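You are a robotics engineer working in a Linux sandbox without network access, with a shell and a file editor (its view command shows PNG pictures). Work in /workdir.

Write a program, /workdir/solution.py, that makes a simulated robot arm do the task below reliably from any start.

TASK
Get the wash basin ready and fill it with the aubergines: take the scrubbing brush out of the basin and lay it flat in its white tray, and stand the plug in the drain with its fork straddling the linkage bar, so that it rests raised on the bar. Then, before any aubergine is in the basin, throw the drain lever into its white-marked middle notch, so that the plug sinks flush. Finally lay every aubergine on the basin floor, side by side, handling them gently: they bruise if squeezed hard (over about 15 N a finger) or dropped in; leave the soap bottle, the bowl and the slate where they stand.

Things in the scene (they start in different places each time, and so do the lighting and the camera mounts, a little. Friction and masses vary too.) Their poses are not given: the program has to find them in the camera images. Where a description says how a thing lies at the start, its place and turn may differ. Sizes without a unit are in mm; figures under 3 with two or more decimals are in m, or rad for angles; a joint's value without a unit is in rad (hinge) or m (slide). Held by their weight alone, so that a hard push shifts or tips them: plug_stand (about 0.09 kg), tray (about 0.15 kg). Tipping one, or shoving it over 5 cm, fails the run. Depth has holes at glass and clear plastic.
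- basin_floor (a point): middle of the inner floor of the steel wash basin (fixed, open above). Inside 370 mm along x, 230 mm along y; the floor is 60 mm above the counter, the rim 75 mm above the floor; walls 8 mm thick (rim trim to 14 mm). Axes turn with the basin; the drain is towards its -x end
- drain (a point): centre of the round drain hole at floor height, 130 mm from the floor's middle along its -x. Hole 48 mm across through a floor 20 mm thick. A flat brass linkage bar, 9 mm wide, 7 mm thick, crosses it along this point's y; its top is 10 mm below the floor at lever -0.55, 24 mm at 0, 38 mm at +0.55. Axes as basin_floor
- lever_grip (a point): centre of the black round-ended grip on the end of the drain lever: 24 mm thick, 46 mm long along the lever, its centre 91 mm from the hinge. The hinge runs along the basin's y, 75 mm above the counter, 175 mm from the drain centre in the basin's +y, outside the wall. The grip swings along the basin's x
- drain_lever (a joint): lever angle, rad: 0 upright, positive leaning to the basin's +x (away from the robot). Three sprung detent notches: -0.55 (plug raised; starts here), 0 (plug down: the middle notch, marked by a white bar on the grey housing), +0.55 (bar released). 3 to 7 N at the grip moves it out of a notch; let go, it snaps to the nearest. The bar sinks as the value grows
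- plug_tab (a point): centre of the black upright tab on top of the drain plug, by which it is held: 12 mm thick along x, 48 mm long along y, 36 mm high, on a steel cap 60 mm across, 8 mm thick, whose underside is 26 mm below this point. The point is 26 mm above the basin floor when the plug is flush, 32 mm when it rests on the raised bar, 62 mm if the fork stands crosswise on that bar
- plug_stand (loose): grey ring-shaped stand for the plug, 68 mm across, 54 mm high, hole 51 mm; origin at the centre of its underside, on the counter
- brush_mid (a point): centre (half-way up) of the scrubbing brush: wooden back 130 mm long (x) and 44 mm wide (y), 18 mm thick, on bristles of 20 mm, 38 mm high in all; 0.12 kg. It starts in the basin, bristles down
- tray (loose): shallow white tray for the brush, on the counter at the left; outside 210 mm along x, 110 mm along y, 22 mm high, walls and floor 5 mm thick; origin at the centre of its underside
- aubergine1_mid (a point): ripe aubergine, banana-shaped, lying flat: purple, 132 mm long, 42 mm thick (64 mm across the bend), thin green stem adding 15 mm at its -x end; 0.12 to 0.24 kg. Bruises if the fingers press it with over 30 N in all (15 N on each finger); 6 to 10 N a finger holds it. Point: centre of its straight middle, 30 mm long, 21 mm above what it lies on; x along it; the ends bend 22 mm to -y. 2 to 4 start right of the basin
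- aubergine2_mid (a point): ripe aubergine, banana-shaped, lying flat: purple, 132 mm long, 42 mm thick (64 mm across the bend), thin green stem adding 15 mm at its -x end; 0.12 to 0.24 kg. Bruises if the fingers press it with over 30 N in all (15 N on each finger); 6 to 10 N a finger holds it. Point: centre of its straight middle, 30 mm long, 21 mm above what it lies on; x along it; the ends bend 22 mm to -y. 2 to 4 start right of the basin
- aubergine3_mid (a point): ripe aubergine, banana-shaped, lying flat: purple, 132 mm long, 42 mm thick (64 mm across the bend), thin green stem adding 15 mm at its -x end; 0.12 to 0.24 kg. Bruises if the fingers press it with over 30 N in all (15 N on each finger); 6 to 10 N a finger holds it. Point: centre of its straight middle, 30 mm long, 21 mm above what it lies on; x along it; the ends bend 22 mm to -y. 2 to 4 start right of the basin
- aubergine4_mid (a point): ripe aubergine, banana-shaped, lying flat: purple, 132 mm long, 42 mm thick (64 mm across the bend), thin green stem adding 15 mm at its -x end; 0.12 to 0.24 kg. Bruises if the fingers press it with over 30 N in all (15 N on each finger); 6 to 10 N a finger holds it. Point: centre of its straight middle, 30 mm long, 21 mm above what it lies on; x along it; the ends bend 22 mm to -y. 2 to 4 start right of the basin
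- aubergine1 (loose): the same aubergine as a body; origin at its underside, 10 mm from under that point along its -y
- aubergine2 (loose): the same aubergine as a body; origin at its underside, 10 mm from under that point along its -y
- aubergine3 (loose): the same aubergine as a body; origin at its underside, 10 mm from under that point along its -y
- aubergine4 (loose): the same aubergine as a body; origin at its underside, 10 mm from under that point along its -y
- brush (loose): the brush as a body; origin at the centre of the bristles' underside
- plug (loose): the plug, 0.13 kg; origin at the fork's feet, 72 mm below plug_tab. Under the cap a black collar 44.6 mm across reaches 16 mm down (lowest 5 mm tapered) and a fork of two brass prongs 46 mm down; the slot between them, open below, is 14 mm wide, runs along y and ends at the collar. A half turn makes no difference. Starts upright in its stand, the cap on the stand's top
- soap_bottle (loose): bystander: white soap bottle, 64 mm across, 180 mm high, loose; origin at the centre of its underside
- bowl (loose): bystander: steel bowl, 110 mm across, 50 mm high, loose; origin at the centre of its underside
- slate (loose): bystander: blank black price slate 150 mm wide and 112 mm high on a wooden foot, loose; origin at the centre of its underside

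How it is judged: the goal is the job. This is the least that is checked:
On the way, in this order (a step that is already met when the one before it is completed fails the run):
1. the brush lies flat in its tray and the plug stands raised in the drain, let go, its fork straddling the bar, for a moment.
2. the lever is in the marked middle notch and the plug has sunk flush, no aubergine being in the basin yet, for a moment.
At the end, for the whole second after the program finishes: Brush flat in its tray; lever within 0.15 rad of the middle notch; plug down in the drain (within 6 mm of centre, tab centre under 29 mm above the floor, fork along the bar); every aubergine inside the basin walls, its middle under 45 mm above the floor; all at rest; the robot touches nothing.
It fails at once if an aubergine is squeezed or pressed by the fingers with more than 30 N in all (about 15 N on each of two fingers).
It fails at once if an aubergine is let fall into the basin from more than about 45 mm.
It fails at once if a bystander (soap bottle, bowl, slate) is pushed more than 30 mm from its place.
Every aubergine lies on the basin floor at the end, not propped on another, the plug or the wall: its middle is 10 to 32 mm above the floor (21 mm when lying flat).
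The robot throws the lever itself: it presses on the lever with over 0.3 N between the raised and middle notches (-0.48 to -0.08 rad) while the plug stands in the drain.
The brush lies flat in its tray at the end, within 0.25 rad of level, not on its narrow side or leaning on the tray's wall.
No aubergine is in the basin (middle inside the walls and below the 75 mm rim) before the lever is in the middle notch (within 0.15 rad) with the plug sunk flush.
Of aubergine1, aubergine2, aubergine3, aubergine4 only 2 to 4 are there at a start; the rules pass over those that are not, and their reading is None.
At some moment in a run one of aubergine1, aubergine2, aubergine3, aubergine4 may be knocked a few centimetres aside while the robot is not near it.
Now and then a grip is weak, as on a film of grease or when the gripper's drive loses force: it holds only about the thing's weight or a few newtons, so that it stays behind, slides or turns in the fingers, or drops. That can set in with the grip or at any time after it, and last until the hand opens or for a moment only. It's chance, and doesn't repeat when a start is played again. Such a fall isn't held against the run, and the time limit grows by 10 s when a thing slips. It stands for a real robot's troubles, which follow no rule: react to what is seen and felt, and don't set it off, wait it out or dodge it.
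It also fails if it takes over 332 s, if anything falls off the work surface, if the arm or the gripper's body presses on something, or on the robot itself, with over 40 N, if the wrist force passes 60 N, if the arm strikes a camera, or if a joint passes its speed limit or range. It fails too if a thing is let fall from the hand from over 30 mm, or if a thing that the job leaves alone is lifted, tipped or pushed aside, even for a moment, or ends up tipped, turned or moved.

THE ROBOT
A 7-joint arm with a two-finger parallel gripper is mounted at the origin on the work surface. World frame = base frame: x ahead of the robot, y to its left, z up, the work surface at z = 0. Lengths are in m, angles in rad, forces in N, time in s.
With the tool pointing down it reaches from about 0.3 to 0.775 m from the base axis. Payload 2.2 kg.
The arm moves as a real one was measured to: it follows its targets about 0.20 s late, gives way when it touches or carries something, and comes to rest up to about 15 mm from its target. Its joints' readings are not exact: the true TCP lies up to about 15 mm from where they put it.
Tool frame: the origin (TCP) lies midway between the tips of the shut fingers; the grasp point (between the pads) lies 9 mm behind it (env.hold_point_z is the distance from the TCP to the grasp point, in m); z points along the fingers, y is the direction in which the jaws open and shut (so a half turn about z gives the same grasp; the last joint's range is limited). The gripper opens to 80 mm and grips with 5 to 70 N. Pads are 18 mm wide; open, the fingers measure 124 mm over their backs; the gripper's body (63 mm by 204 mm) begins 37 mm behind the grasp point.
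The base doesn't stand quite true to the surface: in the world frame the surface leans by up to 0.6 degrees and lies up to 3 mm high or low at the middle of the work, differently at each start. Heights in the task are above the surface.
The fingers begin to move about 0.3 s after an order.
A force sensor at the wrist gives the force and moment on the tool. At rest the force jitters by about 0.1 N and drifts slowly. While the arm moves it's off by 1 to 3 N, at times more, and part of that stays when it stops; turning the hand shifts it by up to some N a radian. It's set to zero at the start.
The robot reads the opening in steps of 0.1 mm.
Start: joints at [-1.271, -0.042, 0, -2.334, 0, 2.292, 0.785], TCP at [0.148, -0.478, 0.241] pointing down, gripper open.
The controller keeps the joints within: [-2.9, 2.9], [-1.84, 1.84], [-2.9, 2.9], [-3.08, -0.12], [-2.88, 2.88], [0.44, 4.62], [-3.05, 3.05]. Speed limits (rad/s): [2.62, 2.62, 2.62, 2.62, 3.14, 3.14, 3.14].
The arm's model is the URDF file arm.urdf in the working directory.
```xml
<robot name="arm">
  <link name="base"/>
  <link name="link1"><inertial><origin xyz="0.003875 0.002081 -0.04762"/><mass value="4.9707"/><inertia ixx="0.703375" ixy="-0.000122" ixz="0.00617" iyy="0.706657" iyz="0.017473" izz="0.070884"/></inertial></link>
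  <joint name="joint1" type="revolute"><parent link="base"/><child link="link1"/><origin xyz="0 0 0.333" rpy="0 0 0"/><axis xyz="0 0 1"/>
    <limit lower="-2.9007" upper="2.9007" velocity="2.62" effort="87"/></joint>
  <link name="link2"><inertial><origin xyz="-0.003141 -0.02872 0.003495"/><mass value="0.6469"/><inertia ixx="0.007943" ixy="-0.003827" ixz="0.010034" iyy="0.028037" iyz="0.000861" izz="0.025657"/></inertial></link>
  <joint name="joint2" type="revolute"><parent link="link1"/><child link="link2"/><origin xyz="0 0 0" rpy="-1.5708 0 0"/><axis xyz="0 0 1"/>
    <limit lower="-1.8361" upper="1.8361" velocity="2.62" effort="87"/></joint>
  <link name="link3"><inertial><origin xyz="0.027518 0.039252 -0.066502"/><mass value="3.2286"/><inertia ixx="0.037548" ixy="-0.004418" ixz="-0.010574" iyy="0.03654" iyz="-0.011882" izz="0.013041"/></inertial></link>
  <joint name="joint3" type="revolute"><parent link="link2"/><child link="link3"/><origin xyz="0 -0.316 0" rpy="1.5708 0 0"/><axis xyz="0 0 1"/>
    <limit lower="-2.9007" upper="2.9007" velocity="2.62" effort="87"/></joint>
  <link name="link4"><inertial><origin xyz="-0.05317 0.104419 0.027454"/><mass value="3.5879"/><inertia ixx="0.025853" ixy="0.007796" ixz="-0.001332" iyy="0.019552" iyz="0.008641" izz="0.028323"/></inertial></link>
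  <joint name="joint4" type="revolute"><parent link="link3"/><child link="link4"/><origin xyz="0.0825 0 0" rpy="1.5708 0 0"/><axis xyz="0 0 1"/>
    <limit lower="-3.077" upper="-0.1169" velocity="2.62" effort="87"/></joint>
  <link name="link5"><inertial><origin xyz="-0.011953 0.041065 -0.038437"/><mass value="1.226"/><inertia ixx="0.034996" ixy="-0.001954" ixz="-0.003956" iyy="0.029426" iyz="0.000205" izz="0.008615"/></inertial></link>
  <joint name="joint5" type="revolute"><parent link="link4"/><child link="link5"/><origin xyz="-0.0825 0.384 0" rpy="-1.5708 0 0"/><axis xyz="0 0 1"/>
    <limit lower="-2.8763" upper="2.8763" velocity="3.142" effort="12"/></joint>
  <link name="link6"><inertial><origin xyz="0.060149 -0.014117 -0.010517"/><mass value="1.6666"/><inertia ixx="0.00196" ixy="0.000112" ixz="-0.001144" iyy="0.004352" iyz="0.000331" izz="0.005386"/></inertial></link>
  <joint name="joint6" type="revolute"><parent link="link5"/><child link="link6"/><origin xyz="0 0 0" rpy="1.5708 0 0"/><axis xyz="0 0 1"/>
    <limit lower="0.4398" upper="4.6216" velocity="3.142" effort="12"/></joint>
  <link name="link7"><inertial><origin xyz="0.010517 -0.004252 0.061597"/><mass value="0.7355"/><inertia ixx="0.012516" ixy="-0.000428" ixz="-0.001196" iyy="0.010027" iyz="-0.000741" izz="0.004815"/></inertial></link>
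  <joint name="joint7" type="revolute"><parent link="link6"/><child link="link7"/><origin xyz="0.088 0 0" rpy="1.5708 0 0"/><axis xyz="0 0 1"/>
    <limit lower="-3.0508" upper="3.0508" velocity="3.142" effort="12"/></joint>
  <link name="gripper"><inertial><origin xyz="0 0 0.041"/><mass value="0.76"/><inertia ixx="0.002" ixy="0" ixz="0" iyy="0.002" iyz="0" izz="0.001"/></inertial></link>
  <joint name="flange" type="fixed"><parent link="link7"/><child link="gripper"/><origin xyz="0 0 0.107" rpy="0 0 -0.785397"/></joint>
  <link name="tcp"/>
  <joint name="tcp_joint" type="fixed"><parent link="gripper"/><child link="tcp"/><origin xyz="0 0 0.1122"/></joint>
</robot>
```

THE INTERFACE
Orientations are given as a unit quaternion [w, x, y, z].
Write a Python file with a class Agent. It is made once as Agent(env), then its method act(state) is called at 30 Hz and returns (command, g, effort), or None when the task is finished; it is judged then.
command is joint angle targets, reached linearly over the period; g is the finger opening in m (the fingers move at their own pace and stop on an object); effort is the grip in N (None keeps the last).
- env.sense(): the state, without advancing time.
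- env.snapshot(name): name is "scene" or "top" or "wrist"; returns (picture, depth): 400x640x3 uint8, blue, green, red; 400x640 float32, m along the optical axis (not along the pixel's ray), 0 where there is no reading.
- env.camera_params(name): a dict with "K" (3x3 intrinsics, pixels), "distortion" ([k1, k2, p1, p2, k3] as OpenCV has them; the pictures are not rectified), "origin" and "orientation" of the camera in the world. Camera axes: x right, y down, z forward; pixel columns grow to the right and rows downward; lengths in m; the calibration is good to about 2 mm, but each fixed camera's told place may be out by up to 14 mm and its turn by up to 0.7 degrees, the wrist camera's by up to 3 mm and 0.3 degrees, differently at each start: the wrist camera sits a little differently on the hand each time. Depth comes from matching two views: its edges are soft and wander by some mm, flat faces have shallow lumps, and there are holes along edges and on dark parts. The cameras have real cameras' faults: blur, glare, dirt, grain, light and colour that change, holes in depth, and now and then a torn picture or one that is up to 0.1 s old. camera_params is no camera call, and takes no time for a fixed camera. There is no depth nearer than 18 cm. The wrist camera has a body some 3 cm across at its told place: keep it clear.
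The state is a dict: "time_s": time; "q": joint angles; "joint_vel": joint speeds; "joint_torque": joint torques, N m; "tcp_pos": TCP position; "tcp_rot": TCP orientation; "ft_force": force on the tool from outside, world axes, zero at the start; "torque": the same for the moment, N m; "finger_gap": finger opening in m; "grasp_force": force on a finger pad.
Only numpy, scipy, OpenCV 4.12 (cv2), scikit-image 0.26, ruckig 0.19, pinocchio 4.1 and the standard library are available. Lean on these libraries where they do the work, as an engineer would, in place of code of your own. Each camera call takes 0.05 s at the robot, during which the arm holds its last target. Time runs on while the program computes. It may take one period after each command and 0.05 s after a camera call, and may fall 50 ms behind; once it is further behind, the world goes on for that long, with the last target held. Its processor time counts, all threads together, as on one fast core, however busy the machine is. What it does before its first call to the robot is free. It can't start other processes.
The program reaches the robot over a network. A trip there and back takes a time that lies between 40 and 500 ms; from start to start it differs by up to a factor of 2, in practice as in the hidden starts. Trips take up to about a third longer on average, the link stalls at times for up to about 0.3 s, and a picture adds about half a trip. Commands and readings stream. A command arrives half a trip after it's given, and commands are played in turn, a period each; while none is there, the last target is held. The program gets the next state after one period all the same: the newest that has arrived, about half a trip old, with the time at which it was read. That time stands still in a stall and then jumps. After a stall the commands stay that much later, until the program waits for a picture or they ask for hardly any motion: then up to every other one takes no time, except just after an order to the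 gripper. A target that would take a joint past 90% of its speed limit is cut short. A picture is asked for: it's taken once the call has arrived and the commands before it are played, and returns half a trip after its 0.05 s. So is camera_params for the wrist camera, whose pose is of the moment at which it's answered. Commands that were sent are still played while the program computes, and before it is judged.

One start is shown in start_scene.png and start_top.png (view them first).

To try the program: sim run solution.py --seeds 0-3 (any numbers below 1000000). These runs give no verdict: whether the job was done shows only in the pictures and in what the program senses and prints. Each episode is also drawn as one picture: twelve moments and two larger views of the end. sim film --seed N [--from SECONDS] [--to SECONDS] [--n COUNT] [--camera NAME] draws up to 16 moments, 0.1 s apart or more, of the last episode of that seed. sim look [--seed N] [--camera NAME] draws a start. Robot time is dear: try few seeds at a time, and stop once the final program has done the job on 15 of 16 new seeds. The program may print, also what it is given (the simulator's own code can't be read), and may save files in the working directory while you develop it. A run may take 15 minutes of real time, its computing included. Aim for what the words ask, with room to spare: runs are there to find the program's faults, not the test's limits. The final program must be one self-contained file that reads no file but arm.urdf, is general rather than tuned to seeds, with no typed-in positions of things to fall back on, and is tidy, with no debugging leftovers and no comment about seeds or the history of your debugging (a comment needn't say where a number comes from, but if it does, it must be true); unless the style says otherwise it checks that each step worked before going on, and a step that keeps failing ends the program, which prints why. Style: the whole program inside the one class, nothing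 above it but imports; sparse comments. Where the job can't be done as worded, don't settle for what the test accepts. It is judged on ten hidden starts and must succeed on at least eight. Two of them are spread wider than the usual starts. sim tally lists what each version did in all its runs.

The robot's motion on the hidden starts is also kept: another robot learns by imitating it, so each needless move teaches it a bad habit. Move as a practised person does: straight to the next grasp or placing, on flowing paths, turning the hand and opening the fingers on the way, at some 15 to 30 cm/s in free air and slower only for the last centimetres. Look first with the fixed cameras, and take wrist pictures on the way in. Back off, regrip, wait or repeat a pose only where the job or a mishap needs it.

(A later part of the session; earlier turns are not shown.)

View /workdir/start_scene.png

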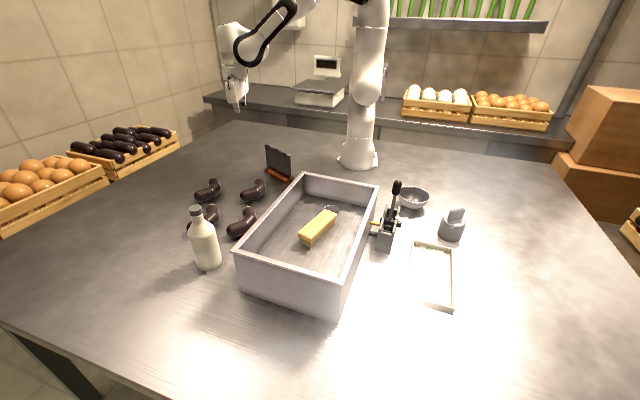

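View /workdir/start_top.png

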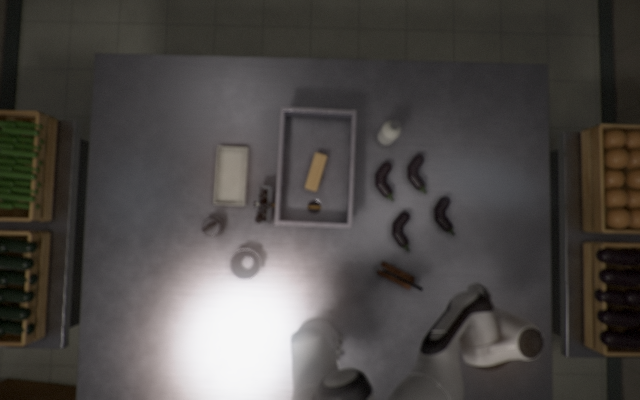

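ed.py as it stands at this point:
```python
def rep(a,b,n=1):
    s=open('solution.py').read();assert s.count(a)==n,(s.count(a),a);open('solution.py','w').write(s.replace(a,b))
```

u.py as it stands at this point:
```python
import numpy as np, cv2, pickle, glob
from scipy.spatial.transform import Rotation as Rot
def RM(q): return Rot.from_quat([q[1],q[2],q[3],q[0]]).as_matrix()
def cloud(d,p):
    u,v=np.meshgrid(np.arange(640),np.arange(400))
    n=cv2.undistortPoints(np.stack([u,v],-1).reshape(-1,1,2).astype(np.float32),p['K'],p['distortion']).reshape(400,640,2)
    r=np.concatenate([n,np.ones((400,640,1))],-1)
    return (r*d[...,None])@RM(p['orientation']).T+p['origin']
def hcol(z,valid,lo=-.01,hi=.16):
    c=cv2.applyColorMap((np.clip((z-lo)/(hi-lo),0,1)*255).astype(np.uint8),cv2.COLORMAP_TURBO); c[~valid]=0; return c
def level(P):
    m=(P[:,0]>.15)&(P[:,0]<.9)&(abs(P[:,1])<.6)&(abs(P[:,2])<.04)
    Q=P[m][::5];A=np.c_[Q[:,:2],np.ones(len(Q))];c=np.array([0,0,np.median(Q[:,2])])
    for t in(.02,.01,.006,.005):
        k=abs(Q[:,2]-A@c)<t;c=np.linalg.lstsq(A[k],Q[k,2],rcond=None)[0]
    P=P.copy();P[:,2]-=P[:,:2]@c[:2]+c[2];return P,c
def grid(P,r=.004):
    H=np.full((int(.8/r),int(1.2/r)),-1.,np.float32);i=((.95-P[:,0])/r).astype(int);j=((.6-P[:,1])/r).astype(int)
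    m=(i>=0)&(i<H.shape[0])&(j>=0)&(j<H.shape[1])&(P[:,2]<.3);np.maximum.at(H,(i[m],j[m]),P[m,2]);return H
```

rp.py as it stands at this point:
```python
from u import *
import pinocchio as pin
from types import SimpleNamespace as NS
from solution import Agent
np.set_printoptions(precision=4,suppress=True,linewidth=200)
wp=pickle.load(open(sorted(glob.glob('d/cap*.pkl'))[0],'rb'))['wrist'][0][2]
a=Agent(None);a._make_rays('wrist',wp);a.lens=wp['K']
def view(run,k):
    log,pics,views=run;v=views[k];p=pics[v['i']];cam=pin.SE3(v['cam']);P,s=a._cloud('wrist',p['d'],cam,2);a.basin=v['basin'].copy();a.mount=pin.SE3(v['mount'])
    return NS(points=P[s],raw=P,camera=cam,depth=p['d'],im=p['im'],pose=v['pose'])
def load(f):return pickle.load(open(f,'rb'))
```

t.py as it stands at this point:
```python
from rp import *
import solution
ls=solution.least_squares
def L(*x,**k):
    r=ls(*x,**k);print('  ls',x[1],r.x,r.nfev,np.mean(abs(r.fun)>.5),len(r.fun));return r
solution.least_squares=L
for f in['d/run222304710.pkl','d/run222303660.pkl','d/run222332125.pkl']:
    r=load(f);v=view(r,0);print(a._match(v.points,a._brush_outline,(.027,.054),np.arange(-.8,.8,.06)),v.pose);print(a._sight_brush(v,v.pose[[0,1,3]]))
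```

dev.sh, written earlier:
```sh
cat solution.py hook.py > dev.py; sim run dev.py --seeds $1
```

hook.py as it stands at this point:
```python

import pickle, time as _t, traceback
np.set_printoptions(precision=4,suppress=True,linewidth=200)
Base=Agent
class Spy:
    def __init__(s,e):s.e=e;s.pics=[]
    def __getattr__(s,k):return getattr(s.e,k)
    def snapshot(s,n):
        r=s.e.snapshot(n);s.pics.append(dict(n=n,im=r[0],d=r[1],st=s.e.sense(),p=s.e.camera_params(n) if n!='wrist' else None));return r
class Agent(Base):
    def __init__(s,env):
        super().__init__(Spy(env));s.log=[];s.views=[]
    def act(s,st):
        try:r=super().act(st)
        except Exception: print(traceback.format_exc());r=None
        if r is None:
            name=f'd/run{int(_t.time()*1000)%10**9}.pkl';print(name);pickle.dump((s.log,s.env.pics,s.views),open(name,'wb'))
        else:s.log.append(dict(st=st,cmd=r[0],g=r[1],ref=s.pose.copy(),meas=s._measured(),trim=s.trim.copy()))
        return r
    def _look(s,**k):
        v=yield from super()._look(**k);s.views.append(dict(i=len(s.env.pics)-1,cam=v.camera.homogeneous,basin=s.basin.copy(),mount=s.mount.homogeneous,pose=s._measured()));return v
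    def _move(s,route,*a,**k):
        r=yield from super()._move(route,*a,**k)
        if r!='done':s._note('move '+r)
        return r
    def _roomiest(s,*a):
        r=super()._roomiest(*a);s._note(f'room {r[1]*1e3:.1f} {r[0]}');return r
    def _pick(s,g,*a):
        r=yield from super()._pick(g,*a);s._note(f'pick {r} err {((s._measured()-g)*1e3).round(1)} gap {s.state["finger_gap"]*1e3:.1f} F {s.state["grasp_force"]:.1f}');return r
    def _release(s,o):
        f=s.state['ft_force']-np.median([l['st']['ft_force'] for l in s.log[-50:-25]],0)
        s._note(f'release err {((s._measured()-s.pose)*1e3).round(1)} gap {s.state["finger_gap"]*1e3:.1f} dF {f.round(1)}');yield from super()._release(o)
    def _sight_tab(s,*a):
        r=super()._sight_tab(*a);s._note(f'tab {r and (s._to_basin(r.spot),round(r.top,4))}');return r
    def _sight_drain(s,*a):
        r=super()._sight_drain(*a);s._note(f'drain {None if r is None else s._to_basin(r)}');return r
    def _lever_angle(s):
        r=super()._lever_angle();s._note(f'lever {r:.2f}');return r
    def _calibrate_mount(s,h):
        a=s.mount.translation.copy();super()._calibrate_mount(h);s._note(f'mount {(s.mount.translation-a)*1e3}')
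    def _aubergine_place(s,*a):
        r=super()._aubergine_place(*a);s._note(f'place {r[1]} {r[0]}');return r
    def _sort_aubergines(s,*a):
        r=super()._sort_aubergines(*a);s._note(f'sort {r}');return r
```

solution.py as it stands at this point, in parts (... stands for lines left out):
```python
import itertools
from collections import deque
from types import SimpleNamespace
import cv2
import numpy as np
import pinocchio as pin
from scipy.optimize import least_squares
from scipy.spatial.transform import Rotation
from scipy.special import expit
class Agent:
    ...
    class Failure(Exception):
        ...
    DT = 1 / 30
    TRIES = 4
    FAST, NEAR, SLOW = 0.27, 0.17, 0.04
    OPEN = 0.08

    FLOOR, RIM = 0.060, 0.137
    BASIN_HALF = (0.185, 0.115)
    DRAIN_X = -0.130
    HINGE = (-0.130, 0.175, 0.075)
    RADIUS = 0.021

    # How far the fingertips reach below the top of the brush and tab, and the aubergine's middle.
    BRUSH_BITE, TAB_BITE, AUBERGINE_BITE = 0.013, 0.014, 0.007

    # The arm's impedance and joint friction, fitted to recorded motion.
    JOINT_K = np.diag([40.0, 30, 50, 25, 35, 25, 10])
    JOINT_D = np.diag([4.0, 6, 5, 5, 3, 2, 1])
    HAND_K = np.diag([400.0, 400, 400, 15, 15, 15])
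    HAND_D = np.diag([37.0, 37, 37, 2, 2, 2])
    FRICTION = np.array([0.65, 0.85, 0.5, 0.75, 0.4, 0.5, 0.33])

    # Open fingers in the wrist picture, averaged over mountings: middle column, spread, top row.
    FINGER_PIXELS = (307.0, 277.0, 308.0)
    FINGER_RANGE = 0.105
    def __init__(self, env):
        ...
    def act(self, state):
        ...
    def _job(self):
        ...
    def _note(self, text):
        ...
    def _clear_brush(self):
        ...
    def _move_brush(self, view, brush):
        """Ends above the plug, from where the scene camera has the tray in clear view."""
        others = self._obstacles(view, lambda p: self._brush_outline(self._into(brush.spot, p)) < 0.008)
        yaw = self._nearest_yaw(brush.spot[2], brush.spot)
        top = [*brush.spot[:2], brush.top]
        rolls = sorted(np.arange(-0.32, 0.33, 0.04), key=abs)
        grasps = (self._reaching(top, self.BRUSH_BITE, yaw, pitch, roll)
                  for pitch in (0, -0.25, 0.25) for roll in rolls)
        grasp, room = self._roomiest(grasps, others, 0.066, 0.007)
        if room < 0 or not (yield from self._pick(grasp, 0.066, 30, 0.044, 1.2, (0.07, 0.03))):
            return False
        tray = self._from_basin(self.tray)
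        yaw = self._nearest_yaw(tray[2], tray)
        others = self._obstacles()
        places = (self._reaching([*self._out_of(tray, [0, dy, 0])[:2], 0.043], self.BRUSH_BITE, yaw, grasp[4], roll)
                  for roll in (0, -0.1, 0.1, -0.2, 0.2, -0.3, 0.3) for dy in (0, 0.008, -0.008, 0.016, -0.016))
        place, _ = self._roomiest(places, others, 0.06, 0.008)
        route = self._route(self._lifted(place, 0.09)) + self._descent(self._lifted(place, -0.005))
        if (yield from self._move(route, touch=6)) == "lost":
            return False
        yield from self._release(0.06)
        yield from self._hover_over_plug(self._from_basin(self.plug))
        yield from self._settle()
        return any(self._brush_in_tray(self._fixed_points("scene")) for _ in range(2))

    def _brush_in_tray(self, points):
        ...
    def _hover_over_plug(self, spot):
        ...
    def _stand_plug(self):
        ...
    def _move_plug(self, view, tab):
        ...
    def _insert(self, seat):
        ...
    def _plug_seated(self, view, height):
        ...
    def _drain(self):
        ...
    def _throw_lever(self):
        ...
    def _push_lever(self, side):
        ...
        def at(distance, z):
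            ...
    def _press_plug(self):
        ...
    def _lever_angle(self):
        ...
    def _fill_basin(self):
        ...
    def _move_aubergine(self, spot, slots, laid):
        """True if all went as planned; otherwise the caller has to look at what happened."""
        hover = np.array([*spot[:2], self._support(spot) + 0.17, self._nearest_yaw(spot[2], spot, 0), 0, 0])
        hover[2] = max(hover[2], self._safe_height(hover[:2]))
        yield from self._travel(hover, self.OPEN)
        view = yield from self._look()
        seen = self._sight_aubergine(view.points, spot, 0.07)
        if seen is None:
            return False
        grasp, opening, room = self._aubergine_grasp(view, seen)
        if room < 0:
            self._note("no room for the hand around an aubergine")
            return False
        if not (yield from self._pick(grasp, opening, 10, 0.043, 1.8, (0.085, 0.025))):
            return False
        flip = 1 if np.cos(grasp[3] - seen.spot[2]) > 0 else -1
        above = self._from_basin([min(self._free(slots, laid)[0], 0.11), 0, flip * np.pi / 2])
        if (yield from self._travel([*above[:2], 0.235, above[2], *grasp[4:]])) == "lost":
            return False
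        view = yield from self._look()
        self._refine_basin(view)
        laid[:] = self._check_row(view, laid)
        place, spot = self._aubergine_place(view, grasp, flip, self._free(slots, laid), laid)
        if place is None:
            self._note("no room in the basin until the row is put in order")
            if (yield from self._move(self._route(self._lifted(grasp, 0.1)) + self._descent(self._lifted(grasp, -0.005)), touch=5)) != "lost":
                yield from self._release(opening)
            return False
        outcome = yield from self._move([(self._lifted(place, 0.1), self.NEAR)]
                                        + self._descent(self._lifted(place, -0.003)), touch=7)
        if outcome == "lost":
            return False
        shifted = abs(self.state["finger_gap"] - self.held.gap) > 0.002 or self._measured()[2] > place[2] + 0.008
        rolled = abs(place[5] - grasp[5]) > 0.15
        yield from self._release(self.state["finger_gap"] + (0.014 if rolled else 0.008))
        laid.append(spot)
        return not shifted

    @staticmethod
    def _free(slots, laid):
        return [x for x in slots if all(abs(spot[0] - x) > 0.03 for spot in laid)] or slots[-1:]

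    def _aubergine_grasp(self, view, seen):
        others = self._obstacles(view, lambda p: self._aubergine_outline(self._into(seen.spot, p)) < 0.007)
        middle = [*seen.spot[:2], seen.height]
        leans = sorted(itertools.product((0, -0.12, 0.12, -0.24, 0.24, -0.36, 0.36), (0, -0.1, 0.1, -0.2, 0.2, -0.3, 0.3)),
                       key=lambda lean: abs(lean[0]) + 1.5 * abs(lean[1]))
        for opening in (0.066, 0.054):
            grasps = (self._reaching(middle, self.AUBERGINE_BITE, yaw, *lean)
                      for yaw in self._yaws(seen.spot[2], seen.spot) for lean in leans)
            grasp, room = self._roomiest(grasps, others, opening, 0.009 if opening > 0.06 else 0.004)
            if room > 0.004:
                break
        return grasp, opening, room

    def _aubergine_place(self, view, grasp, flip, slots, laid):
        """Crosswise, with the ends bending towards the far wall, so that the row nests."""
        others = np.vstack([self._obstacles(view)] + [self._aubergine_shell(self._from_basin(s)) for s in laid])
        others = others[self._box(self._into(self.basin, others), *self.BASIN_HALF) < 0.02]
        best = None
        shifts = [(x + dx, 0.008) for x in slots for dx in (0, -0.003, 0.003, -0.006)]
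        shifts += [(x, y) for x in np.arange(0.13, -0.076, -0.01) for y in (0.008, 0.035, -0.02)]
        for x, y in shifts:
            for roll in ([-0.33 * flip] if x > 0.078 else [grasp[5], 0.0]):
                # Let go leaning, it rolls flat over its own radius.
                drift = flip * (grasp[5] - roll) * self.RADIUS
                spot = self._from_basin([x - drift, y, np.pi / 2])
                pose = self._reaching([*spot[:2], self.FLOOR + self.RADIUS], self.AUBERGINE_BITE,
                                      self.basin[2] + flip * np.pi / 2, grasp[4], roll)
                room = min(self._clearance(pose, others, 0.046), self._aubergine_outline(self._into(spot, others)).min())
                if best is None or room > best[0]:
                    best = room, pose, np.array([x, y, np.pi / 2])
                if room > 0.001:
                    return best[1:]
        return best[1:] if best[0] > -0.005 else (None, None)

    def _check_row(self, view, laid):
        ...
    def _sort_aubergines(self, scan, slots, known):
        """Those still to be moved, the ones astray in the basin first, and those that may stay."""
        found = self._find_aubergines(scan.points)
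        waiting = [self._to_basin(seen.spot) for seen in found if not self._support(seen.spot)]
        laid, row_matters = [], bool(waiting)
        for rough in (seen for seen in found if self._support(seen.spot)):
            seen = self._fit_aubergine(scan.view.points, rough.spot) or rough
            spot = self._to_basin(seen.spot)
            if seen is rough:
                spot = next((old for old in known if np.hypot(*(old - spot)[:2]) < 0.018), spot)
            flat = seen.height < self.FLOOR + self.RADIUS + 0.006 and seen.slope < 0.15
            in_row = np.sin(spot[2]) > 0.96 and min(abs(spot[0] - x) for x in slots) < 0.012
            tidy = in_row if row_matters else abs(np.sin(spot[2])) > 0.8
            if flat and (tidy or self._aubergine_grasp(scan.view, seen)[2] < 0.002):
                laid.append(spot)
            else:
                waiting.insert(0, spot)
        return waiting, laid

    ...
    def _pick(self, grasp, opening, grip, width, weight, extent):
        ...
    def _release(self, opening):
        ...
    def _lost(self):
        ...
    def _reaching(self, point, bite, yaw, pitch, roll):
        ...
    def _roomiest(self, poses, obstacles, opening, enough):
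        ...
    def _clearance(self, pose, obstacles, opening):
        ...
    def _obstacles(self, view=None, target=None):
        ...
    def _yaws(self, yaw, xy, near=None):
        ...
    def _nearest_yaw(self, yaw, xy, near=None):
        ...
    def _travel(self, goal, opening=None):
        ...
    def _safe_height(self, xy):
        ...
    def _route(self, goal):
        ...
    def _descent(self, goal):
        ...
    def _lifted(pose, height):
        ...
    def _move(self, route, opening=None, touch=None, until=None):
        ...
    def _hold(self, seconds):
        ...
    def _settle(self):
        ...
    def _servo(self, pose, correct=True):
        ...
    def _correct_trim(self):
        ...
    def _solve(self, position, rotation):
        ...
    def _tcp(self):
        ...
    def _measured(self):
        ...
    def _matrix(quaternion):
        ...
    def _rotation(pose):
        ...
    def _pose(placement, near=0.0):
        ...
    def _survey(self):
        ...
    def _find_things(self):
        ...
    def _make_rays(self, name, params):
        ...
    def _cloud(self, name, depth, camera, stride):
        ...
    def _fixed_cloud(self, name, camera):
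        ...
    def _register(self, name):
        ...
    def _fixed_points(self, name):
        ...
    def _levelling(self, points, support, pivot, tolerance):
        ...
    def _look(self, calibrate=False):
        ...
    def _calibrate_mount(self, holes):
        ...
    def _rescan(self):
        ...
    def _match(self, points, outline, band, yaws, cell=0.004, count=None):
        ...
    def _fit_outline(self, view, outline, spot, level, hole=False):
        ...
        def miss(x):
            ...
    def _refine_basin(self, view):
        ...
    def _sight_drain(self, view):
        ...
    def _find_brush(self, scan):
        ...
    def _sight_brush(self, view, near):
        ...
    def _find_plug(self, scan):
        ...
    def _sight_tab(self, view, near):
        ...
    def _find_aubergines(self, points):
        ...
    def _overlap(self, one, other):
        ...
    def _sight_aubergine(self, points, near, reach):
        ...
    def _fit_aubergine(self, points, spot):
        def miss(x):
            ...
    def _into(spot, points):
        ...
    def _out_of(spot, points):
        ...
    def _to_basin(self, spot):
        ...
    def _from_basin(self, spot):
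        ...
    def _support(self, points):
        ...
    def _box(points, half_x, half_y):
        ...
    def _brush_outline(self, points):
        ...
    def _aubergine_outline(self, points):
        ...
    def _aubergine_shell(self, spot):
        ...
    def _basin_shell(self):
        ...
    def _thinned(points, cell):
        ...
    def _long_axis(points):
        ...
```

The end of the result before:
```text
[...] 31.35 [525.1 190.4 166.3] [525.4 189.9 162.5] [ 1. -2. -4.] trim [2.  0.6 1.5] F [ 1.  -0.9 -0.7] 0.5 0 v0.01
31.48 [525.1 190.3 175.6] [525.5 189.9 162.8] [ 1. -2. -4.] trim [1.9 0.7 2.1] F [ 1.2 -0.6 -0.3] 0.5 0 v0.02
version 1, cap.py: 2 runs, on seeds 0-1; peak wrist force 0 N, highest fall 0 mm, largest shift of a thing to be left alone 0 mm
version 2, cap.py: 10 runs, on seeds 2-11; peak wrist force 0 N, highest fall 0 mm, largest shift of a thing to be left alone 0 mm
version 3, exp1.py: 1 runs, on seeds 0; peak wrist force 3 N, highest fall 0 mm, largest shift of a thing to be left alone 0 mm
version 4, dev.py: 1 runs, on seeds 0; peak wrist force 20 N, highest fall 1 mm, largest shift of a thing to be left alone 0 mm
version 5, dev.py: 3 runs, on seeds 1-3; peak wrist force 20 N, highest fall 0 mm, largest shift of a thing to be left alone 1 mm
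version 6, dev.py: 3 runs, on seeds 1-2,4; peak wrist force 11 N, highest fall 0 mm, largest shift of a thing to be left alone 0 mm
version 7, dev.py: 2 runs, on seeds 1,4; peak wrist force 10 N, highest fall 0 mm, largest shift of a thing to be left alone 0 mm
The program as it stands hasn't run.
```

```bash
cd /workdir; cat > e4.py <<'E'
from ed import rep
rep('''    # How far the fingertips reach below the top of the brush and tab, and the aubergine's middle.
    BRUSH_BITE, TAB_BITE, AUBERGINE_BITE = 0.013, 0.014, 0.007
''','''    # How far the fingertips reach below the top of the brush and tab, and the aubergine's middle.
    BRUSH_BITE, TAB_BITE, AUBERGINE_BITE, LEANING_BITE = 0.014, 0.015, 0.010, 0.007
    # Beyond this x the hand's body no longer fits upright inside the basin.
    UPRIGHT_X = 0.078
''')
rep('''        grasp, opening, room = self._aubergine_grasp(view, seen)
''','''        bite = self.LEANING_BITE if self._free(slots, laid)[0] > self.UPRIGHT_X else self.AUBERGINE_BITE
        grasp, opening, room = self._aubergine_grasp(view, seen, bite)
''')
rep("def _aubergine_grasp(self, view, seen):","def _aubergine_grasp(self, view, seen, bite):")
rep("self._reaching(middle, self.AUBERGINE_BITE, yaw","self._reaching(middle, bite, yaw")
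rep("self._aubergine_place(view, grasp, flip,","self._aubergine_place(view, grasp, bite, flip,")
rep("def _aubergine_place(self, view, grasp, flip,","def _aubergine_place(self, view, grasp, bite, flip,")
rep("self.FLOOR + self.RADIUS], self.AUBERGINE_BITE,","self.FLOOR + self.RADIUS], bite,")
rep("if x > 0.078 else","if x > self.UPRIGHT_X else")
rep("self._aubergine_grasp(scan.view, seen)[2]","self._aubergine_grasp(scan.view, seen, self.AUBERGINE_BITE)[2]")
E
python3 e4.py; sh dev.sh 5-10 > o.txt; grep -v -e mount -e "pick True" -e "release err" -e "s: place" -e "s: tab (" -e "s: drain \[" -e drawn o.txt | awk '!($3=="room" && $4>9)'; grep "release err" o.txt | cut -c1-100 | head -40
```

```text
seed 5: ran (58.57 s, 0.44 s of it while the program computed)
  peaks (forces smoothed over 0.04 s; joint_speed as a share of its limit): {'wrist_N': 10.01, 'joint_speed': 0.33}
  printed:
      4.0 s: room 7.6 [ 0.5774  0.0313  0.084  -0.0956  0.     -0.2   ]
     27.1 s: lever -0.02
     43.6 s: it slipped from the fingers
     44.1 s: move lost
     45.4 s: sort ([array([-0.1536, -0.5214, -0.0306])], [array([0.07  , 0.008 , 1.5708])])
     45.4 s: 1 of 2 aubergines lie in the basin, 1 found elsewhere
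     56.8 s: sort ([], [array([0.0034, 0.0067, 1.5788]), array([0.0718, 0.006 , 1.5814])])
    Done.
    d/run222792985.pkl
seed 6: ran (53.53 s, 0.35 s of it while the program computed)
  peaks (forces smoothed over 0.04 s; joint_speed as a share of its limit): {'wrist_N': 9.81, 'joint_speed': 0.55}
  printed:
      4.2 s: room 5.4 [ 0.5145  0.0631  0.0844 -0.1348  0.25    0.08  ]
     28.4 s: lever -0.01
     51.7 s: sort ([], [array([0.0029, 0.0057, 1.5873]), array([0.0727, 0.0054, 1.5828])])
    Done.
    d/run222781325.pkl
seed 7: ran (79.12 s, 0.52 s of it while the program computed)
  peaks (forces smoothed over 0.04 s; joint_speed as a share of its limit): {'wrist_N': 9.88, 'joint_speed': 0.56}
  printed:
      4.0 s: room 7.2 [ 0.5831  0.0222  0.0839  0.514   0.     -0.    ]
     27.4 s: lever -0.02
     64.3 s: it slipped from the fingers
     64.8 s: move lost
     66.2 s: sort ([array([-0.202 , -0.5032,  0.2291])], [array([0.131 , 0.008 , 1.5708]), array([-0.003 ,  0.008 ,  1.5708]), array([0.064 , 0.008 , 1.5708])])
     66.2 s: 3 of 4 aubergines lie in the basin, 1 found elsewhere
     77.3 s: sort ([], [array([-0.067 ,  0.0074,  1.5666]), array([0.0003, 0.007 , 1.5671]), array([0.0667, 0.0052, 1.5825]), array([0.1345, 0.0065, 1.5936])])
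    Done.
    d/run222815558.pkl
seed 8: ran (64.49 s, 0.34 s of it while the program computed)
  peaks (forces smoothed over 0.04 s; joint_speed as a share of its limit): {'wrist_N': 9.0, 'joint_speed': 0.57}
  printed:
      4.6 s: room 7.1 [0.6712 0.0871 0.0839 0.3215 0.     0.16  ]
     28.2 s: lever -0.04
     62.7 s: sort ([], [array([0.0039, 0.0076, 1.5756]), array([-0.0669,  0.0067,  1.5817]), array([0.0731, 0.006 , 1.5859])])
    Done.
    d/run222794539.pkl
seed 9: ran (52.09 s, 0.31 s of it while the program computed)
  peaks (forces smoothed over 0.04 s; joint_speed as a share of its limit): {'wrist_N': 9.49, 'joint_speed': 0.57}
  printed:
     28.0 s: lever -0.04
     50.3 s: sort ([], [array([-0.0445,  0.0497,  1.532 ]), array([0.0728, 0.0061, 1.5846])])
    Done.
    d/run222835030.pkl
seed 10: ran (80.0 s, 0.5 s of it while the program computed)
  peaks (forces smoothed over 0.04 s; joint_speed as a share of its limit): {'wrist_N': 9.53, 'joint_speed': 0.58}
  printed:
      6.9 s: room 8.1 [ 0.6007  0.3795  0.029  -0.1477  0.      0.    ]
     28.4 s: lever -0.03
     33.5 s: it slipped from the fingers
     34.0 s: move lost
     35.4 s: sort ([array([-0.218 , -0.3304, -0.002 ]), array([-0.0412, -0.3231, -0.0532]), array([-0.1855, -0.4888,  0.3088]), array([-0.0455, -0.4652, -0.1132])], [])
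     35.4 s: 0 of 4 aubergines lie in the basin, 4 found elsewhere
     78.2 s: sort ([], [array([-0.0679,  0.0074,  1.5654]), array([-0.0012,  0.0066,  1.5787]), array([0.0659, 0.0077, 1.5716]), array([0.1325, 0.0049, 1.6093])])
    Done.
    d/run222880219.pkl
6 run
      9.7 s: release err [ 1.3  0.8 10.7  0.4 -0.1  1.5] gap 45.1 dF [-1.9 -1.7  5.7]
     20.2 s: release err [-0.4  0.   2.  -0.6 -0.7 -0.3] gap 11.8 dF [-2.4 -0.6  4.3]
     36.7 s: release err [ 0.5 -0.1  4.1  0.8 -1.4 -2.1] gap 41.9 dF [-0.1 -0.1  1. ]
     54.3 s: release err [ 0.8 -0.1  4.1  0.7  0.2 -3. ] gap 41.8 dF [ 0.2 -0.1  0.8]
      9.7 s: release err [ 1.3 -0.1  8.2 -5.  -0.3 -0.1] gap 44.1 dF [-0.6 -1.3  3. ]
     21.2 s: release err [ 0.8  0.1  2.3 -0.4 -0.3 -1.2] gap 11.6 dF [-1.9 -0.5  3.9]
     38.0 s: release err [-0.2 -0.1  4.7  0.2  0.4 -2.3] gap 42.4 dF [0.1 0.2 0. ]
     49.2 s: release err [-0.6 -0.4  5.4  0.   1.8 -2. ] gap 42.0 dF [-0.  -0.1 -0.3]
      9.4 s: release err [ 1.6  0.1  7.6 -3.3 -0.5  2.1] gap 43.8 dF [-1.4 -1.3  3.3]
     20.3 s: release err [ 0.1  0.   2.5 -0.6  0.2 -1.3] gap 11.6 dF [-1.8  0.2  3.5]
     36.5 s: release err [ 1.3 -0.2  5.5 -0.2  0.1 -5.9] gap 42.0 dF [-0.3  0.2  1.4]
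     46.6 s: release err [ 0.4 -0.   4.4  0.4 -1.6 -2.2] gap 42.0 dF [ 0.  -0.   0.7]
     57.4 s: release err [ 1.   0.1  4.7  0.7  0.3 -2.9] gap 41.8 dF [-0.  -0.3 -0.3]
     75.2 s: release err [ 1.  -0.1  3.7  0.4  1.  -3.7] gap 41.8 dF [ 0.1 -0.1  1.1]
      9.9 s: release err [ 2.3  0.5 11.8 -0.4 -1.7  2.8] gap 44.5 dF [-1.4 -1.7  6.1]
     20.9 s: release err [-0.2  1.3  2.1  0.3 -0.2  0.7] gap 11.6 dF [-2.1  0.5  2.9]
     37.5 s: release err [ 1.   0.   4.9  1.5 -2.7 -3. ] gap 41.8 dF [-0.2  0.1  1.4]
     48.6 s: release err [-0.3 -0.2  5.5  1.   0.5 -2.1] gap 41.8 dF [-0.2 -0.1 -0.7]
     60.2 s: release err [ 0.2 -0.2  3.9  0.7  0.5 -1.4] gap 41.8 dF [ 0.   0.  -0.5]
      9.7 s: release err [ 2.3  0.8 10.5 -3.5 -2.4  2.6] gap 45.5 dF [-0.7 -1.   4.7]
     20.8 s: release err [-0.1  1.   2.3 -0.1 -0.   0.4] gap 11.8 dF [-1.8  0.8  3.5]
     37.1 s: release err [ 0.6 -0.1  6.5  1.5 -0.4 -3.1] gap 41.8 dF [-0.1  0.1  0.1]
     48.2 s: release err [ 1.  -0.1  4.6  0.9 -0.  -3.9] gap 41.8 dF [0.  0.1 1.9]
     10.1 s: release err [ 2.1  0.7 10.  -0.6 -2.7  1.5] gap 45.3 dF [-1.  -1.7  5.4]
     21.3 s: release err [ 0.1  0.3  2.4 -0.7  1.9  0.3] gap 11.6 dF [-2.4  0.   3.3]
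     44.2 s: release err [ 1.3 -0.4  6.2 -0.5 -1.  -8. ] gap 42.0 dF [-0.3 -0.6  2.9]
     54.6 s: release err [ 0.7 -0.   5.9  1.6 -2.  -2.8] gap 41.8 dF [-0.7 -0.2  1.8]
     65.6 s: release err [ 0.6 -0.1  4.4  1.5 -1.  -2.9] gap 41.8 dF [-0.3 -0.1  1.3]
     76.2 s: release err [ 0.5 -0.   4.2  0.5 -0.5 -2.9] gap 41.8 dF [-0.4  0.5  1.2]
```

```bash
cd /workdir; cat > sl.py <<'E'
from u import *
import os,sys
np.set_printoptions(precision=1,suppress=True,linewidth=220)
for f in sorted(glob.glob('d/run*.pkl'))[int(sys.argv[1]):]:
    log=pickle.load(open(f,'rb'))[0];print(f)
    g=np.array([l['g'] for l in log]);z=np.array([l['meas'][2] for l in log]);gap=np.array([l['st']['finger_gap'] for l in log]);F=np.array([l['st']['ft_force'][2] for l in log]);G=np.array([l['st']['grasp_force'] for l in log])
    for i in np.where((g[1:]==0)&(g[:-1]>0))[0]:
        if z[i]>.12:continue
        j=i+np.argmax(z[i+15:]>z[i+15]+.0005)+15;k=j+np.argmax(g[j:]>0)
        print(f' t={log[j]["st"]["time_s"]:.1f} z={z[j-3]*1e3:.1f} held {(k-j)/30:.1f}s', (F[i:i+8].mean()-F[j-3:j+12]),gap[[j-3,j+3,j+6,j+9,min(j+40,k-1),k-1]]*1e3,'G',G[j:k].min().round(),G[i:k].max().round(1))
E
python3 sl.py -8
```

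```text
d/run222654712.pkl
 t=7.0 z=85.4 held 2.7s [0.9 1.3 1.7 1.7 2.1 1.6 1.7 2.  2.4 2.5 2.3 2.3 1.5 1.3 1.2] [44.7 44.7 44.7 44.7 44.7 44.7] G 29.0 29.6
 t=15.2 z=85.0 held 5.4s [0.7 1.5 1.6 2.1 2.7 2.4 2.6 2.8 2.7 2.1 2.  1.2 1.4 2.  1.6] [11.6 11.6 11.6 11.6 11.6 11.6] G 45.0 44.9
 t=32.9 z=15.4 held 4.5s [0.3 1.8 1.5 1.8 1.7 1.5 1.5 1.9 2.1 2.4 2.4 1.8 1.9 0.6 0.9] [41.8 41.8 41.8 41.8 41.8 41.8] G 10.0 9.6
 t=43.8 z=15.8 held 4.0s [2.3 2.5 2.7 3.2 3.2 3.4 2.8 2.7 2.9 2.7 2.4 2.5 2.6 2.  2. ] [41.8 41.8 41.8 41.8 41.8 41.8] G 9.0 9.8
 t=54.8 z=15.4 held 4.5s [0.2 2.4 2.5 2.8 3.  3.5 3.4 3.3 3.4 3.6 3.  2.9 2.5 2.7 2.5] [41.8 41.8 41.8 41.8 41.8 41.8] G 9.0 9.4
 t=66.2 z=14.9 held 4.6s [-0.1  1.5  1.8  1.8  2.3  2.1  1.3  1.8  1.8  1.5  2.   1.3  1.6  0.4  0.3] [41.8 41.8 41.8 41.8 41.8 41.8] G 10.0 10.0
d/run222672361.pkl
 t=6.9 z=86.2 held 0.2s [ 0.2  0.3  0.8  0.6  1.1  1.2  1.2  1.2  1.7  1.6  0.7  0.6  0.6 -0.2 -0.5] [44.  44.  42.7 22.7 42.7 42.7] G 1.0 29.3
 t=12.6 z=86.6 held 2.8s [0.6 1.4 1.5 2.  1.8 1.9 2.2 2.2 2.  1.8 1.8 1.1 1.2 1.7 0.3] [45.4 45.4 45.4 45.4 45.4 45.3] G 29.0 29.4
 t=20.6 z=85.1 held 5.2s [-0.   1.3  1.8  1.8  2.   1.9  2.5  2.1  2.5  1.8  2.4  2.3  1.9  2.   1.7] [11.6 11.6 11.6 11.6 11.6 11.6] G 45.0 45.0
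 t=37.8 z=15.4 held 4.2s [0.1 1.9 2.2 2.1 2.2 2.6 1.9 2.5 2.8 2.3 2.3 2.8 2.  1.6 0.9] [41.7 41.7 41.7 41.7 41.7 41.7] G 11.0 11.5
 t=48.6 z=16.3 held 0.2s [ 0.1  0.2  1.4  1.7  1.7  2.   1.5  0.1 -1.9 -7.   0.2 -0.3  0.8 -0.2  0.6] [41.8 41.7 35.8 15.9 35.8 35.8] G 10.0 10.9
 t=55.0 z=15.6 held 4.6s [0.1 2.  2.1 2.3 2.6 3.4 2.6 3.3 3.1 3.1 3.3 3.  2.3 2.  1.6] [41.8 41.8 41.8 41.8 41.8 41.8] G 10.0 10.5
 t=65.6 z=15.7 held 4.0s [-0.2  1.   1.9  2.4  2.6  2.2  2.3  2.   2.1  1.6  2.3  2.2  2.1  1.4  2. ] [41.8 41.8 41.8 41.8 41.8 41.8] G 11.0 10.7
 t=75.8 z=15.9 held 3.9s [-0.2 -0.2  2.5  2.8  2.6  3.1  2.9  3.   3.   2.9  3.1  3.4  2.5  2.8  3.2] [41.8 41.8 41.8 41.8 41.8 41.8] G 10.0 10.5
d/run222781325.pkl
 t=7.0 z=85.9 held 2.7s [0.6 1.3 1.2 1.4 1.5 2.  1.4 1.8 1.4 1.8 2.3 2.3 2.5 1.5 0.6] [44.1 44.1 44.1 44.1 44.1 44.1] G 30.0 29.8
 t=15.6 z=84.9 held 5.4s [0.2 1.6 2.1 1.7 2.1 2.1 2.  2.7 2.2 2.6 2.7 3.2 1.9 1.1 1. ] [11.6 11.6 11.6 11.6 11.6 11.6] G 45.0 45.0
 t=33.9 z=11.6 held 3.9s [1.2 1.9 2.  2.3 2.1 2.3 2.2 2.3 2.7 2.5 2.7 2.8 2.4 1.9 2.1] [42.4 42.4 42.4 42.4 42.4 42.4] G 9.0 8.6
 t=44.6 z=12.6 held 4.3s [-0.3  1.8  2.   2.8  3.1  3.   3.3  3.3  3.3  3.3  3.5  3.6  3.1  2.5  2.4] [42. 42. 42. 42. 42. 42.] G 9.0 8.7
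d/run222792985.pkl
 t=6.7 z=84.8 held 3.0s [0.4 1.6 1.5 1.6 1.3 1.7 2.2 2.2 2.5 2.4 2.5 2.6 2.4 1.6 1.7] [45.2 45.2 45.2 45.2 45.2 45.1] G 29.0 29.3
 t=14.9 z=83.0 held 5.1s [0.9 1.8 1.9 2.4 1.9 1.9 2.3 2.3 2.5 2.  2.2 2.1 1.6 2.  2. ] [11.6 11.6 11.6 11.6 11.6 11.8] G 45.0 45.0
 t=32.2 z=12.3 held 4.3s [0.1 1.4 2.1 2.1 2.3 2.2 2.2 2.5 3.  2.6 2.3 2.1 2.  1.7 1.1] [42.1 42.1 42.1 42.1 42.1 41.9] G 8.0 8.6
 t=43.4 z=12.8 held 0.2s [-0.2  0.9  1.2  1.5  1.9  2.1  1.1 -0.1 -3.9 -6.8  0.7  0.5  0.1  0.1 -0.4] [41.8 41.7 35.9 14.2 35.9 35.9] G 10.0 10.9
 t=49.5 z=12.2 held 4.6s [0.8 2.4 2.3 3.  2.7 2.9 2.9 3.3 2.8 2.7 1.9 1.7 2.1 2.2 2.9] [41.8 41.8 41.8 41.8 41.8 41.8] G 10.0 9.9
d/run222794539.pkl
 t=7.3 z=85.0 held 2.6s [1.4 1.8 1.9 2.3 2.2 2.6 2.1 1.7 0.7 1.  1.7 1.5 2.4 1.9 1.3] [44.6 44.6 44.6 44.6 44.6 44.5] G 29.0 29.7
 t=15.4 z=83.5 held 5.2s [0.5 1.2 1.8 2.  1.7 1.5 1.3 1.6 2.1 1.8 2.  1.5 1.5 1.9 1.9] [11.6 11.6 11.6 11.6 11.6 11.6] G 45.0 45.0
 t=33.1 z=12.5 held 4.3s [0.4 1.5 1.3 1.8 2.  1.7 2.  1.8 2.1 2.5 2.  1.7 1.6 1.4 1.6] [41.8 41.8 41.8 41.8 41.8 41.8] G 11.0 11.4
 t=44.0 z=12.8 held 4.4s [0.3 2.3 2.1 2.8 2.8 2.1 2.4 2.5 1.9 3.4 3.  2.4 2.2 1.8 1.8] [41.8 41.8 41.8 41.8 41.8 41.8] G 10.0 9.7
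 t=55.6 z=11.4 held 4.4s [1.1 1.8 1.9 2.  2.5 2.6 2.6 2.6 2.6 2.  2.2 2.9 1.8 2.2 1.3] [41.8 41.8 41.8 41.8 41.8 41.8] G 12.0 11.5
d/run222815558.pkl
 t=6.8 z=84.6 held 2.7s [0.5 1.3 1.8 1.9 1.9 2.3 2.2 2.2 2.2 1.  2.4 1.3 1.6 1.5 0.9] [43.8 43.8 43.8 43.8 43.8 43.8] G 30.0 30.0
 t=15.0 z=85.4 held 5.2s [0.1 1.6 1.6 1.8 1.8 1.2 1.9 2.3 2.3 2.  2.  1.5 1.  0.8 0.1] [11.6 11.6 11.6 11.6 11.6 11.6] G 45.0 45.0
 t=32.1 z=15.5 held 4.3s [-0.6  1.5  1.5  1.9  2.   1.7  2.9  2.8  2.3  3.   3.1  3.   2.2  1.4  1.4] [42. 42. 42. 42. 42. 42.] G 8.0 8.5
 t=42.3 z=12.6 held 4.1s [0.6 1.9 2.5 2.9 3.3 3.6 3.2 2.9 2.9 3.9 3.2 3.1 2.8 3.7 2.8] [42.1 42.1 42.1 42.1 42.1 42. ] G 8.0 8.7
 t=52.8 z=12.4 held 4.4s [0.2 1.9 2.3 2.1 2.7 2.9 3.  2.5 2.6 3.3 3.3 2.9 2.1 2.5 2.5] [41.8 41.8 41.8 41.8 41.8 41.8] G 9.0 9.4
 t=64.1 z=12.2 held 0.3s [-0.   0.4  0.5  1.2  0.8  1.4  1.8  1.9  1.3 -0.6 -1.7  1.2  0.7  1.4  1.7] [41.9 41.9 39.4 21.6 36.4 36.4] G 4.0 9.2
 t=70.4 z=12.0 held 4.5s [1.  1.5 2.2 2.1 2.5 2.2 2.5 2.7 2.6 2.7 2.8 1.5 1.1 0.8 1.5] [41.8 41.8 41.8 41.8 41.8 41.8] G 9.0 9.5
d/run222835030.pkl
 t=7.0 z=85.0 held 2.7s [0.5 1.1 1.6 1.7 2.7 2.  2.5 2.6 2.2 2.5 2.4 2.4 1.8 1.2 1.7] [45.7 45.7 45.7 45.7 45.7 45.5] G 30.0 30.1
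 t=15.1 z=84.2 held 5.5s [0.  0.9 1.7 2.  2.4 1.8 1.7 2.2 2.5 2.7 2.3 2.5 2.  2.1 2.3] [11.8 11.8 11.8 11.8 11.8 11.8] G 45.0 45.0
 t=33.0 z=12.0 held 4.0s [0.4 1.8 2.7 2.3 2.3 2.7 2.8 3.3 3.  2.6 3.2 2.8 2.7 1.4 1.4] [41.8 41.8 41.8 41.8 41.8 41.8] G 11.0 11.2
 t=43.7 z=12.8 held 4.3s [0.5 2.1 2.3 2.5 3.2 2.6 2.7 2.9 3.1 2.3 3.  3.  2.9 2.2 2. ] [41.8 41.8 41.8 41.8 41.8 41.8] G 10.0 10.0
d/run222880219.pkl
 t=7.3 z=84.8 held 2.8s [0.7 0.9 1.3 1.4 1.7 1.8 1.9 2.3 2.1 1.1 1.7 1.8 1.2 1.4 1.1] [45.4 45.4 45.4 45.4 45.4 45.3] G 29.0 30.0
 t=16.0 z=84.3 held 5.1s [0.3 1.1 1.4 1.7 1.7 1.7 1.8 2.  1.9 0.8 1.7 1.9 1.4 1.  1.2] [11.6 11.6 11.6 11.6 11.6 11.6] G 45.0 45.0
 t=33.3 z=15.9 held 0.2s [ 0.1  1.9  2.4  2.5  2.2  2.8  2.7  0.9 -0.6 -0.   0.7 -0.1 -0.6 -0.9 -1.2] [41.8 41.7 32.1 12.1 38.8 38.8] G 5.0 10.3
 t=39.5 z=15.4 held 4.6s [-0.2  0.9  2.2  2.2  2.3  3.3  3.2  3.6  3.6  4.   3.7  3.1  2.5  3.2  2.5] [42. 42. 42. 42. 42. 42.] G 8.0 8.6
 t=50.1 z=14.0 held 4.2s [1.7 2.2 2.7 3.3 3.5 3.2 3.3 3.2 2.7 2.9 2.8 2.7 2.7 2.3 1.1] [41.8 41.8 41.8 41.8 41.8 41.8] G 10.0 10.0
 t=60.9 z=12.6 held 4.6s [1.3 2.2 2.7 2.9 3.  2.9 3.3 2.7 2.7 3.  2.3 2.8 1.7 1.4 1.7] [41.8 41.8 41.8 41.8 41.8 41.8] G 9.0 9.5
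 t=71.7 z=12.5 held 4.3s [-0.2  1.7  1.9  1.9  2.3  2.3  2.4  2.3  2.1  2.3  3.   2.   3.   2.6  2. ] [41.8 41.8 41.8 41.8 41.8 41.8] G 10.0 9.8
```

```bash
cd /workdir; cat > e5.py <<'E'
from ed import rep
rep('''        top = [*brush.spot[:2], brush.top]
        rolls = sorted(np.arange(-0.32, 0.33, 0.04), key=abs)
        grasps = (self._reaching(top, self.BRUSH_BITE, yaw, pitch, roll)
                  for pitch in (0, -0.25, 0.25) for roll in rolls)
        grasp, room = self._roomiest(grasps, others, 0.066, 0.007)
        if room < 0 or not (yield from self._pick(grasp, 0.066, 30, 0.044, 1.2, (0.07, 0.03))):
''','''        # The hand's body barely fits between the walls: lean it, or let the jaws draw the brush over.
        options = sorted(itertools.product((0, -0.004, 0.004, -0.008, 0.008), (0, -0.25, 0.25), np.arange(-0.32, 0.33, 0.04)),
                         key=lambda option: abs(np.array(option)) @ [15, 2, 1])
        grasps = (self._reaching(self._out_of(brush.spot, [0, aside, brush.top]), self.BRUSH_BITE, yaw, pitch, roll)
                  for aside, pitch, roll in options)
        grasp, room = self._roomiest(grasps, others, 0.072, 0.006)
        if room < -0.002 or not (yield from self._pick(grasp, 0.072, 30, 0.044, 1.2, (0.07, 0.03))):
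''')
rep("self._descent(self._lifted(place, -0.005))\n        if (yield from self._move(route, touch=6))","self._descent(self._lifted(place, -0.003))\n        if (yield from self._move(route, touch=6))")
E
python3 e5.py
cat > inj.py <<'E'

Dev=Agent
class Agent(Dev):
    def act(s,st):
        r=super().act(st)
        if r is None:return r
        if not hasattr(s,'n'):s.n=0;s.last=None;s.t=0;s.until=0
        if s.held is not None and s.held is not s.last:s.last=s.held;s.n+=1;s.t=st['time_s']
        if s.held is not None and s.n in PLAN and st['time_s']>s.t+PLAN[s.n]:
            del PLAN[s.n];s.until=st['time_s']+.25;s.g=s.held.gap+.012;s._note('INJECT')
        if st['time_s']<s.until:return r[0],s.g,r[2]
        return r
E
cat > inj.sh <<'E'
(cat solution.py hook.py inj.py; echo "$2") > dev.py; sim run dev.py --seeds $1 > o.txt; sh f.sh
E
cat > f.sh <<'E'
grep -v -e mount -e "pick True" -e "release err" -e "s: drain \[" o.txt | awk '!($3=="room" && $4>5.9)' | cut -c1-260
E
sh inj.sh 11-12 "PLAN={2:1.3}"
```

```text
seed 11: ran (20.1 s, 0.23 s of it while the program computed)
  peaks (forces smoothed over 0.04 s; joint_speed as a share of its limit): {'wrist_N': 8.76, 'joint_speed': 0.37}
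  printed:
      9.7 s: move touched
     12.2 s: tab (array([-0.1499,  0.3688, -2.4582]), np.float64(0.0974))
     15.8 s: INJECT
     16.8 s: it slipped from the fingers
     17.1 s: move lost
    Stopped: cannot find the plug standing anywhere
    d/run222978966.pkl
seed 12: ran (19.98 s, 0.23 s of it while the program computed)
  peaks (forces smoothed over 0.04 s; joint_speed as a share of its limit): {'wrist_N': 5.52, 'joint_speed': 0.34}
  printed:
     12.4 s: tab (array([-0.2082,  0.3457, -2.3076]), np.float64(0.098))
     16.1 s: INJECT
     17.0 s: it slipped from the fingers
     17.4 s: move lost
    Stopped: cannot find the plug standing anywhere
    d/run222980087.pkl
seed 11 drawn, picture: /workdir/pics/film_30_11.png
seed 12 drawn, picture: /workdir/pics/film_30_12.png
2 run
```

```bash
cd /workdir; cat > t.py <<'E'
from rp import *
T=[]
for f in['d/run222978966.pkl','d/run222980087.pkl']:
    r=load(f);v=view(r,-1);P=cloud(v.depth,dict(wp,origin=v.camera.translation,orientation=np.roll(Rot.from_matrix(v.camera.rotation).as_quat(),1)))
    T.append(np.hstack([v.im,hcol(P[...,2],v.depth>0,-.005,.1),r[1][-1]['im']]))
cv2.imwrite('a.png',np.vstack(T))
E
python3 t.py
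```

View /workdir/a.png

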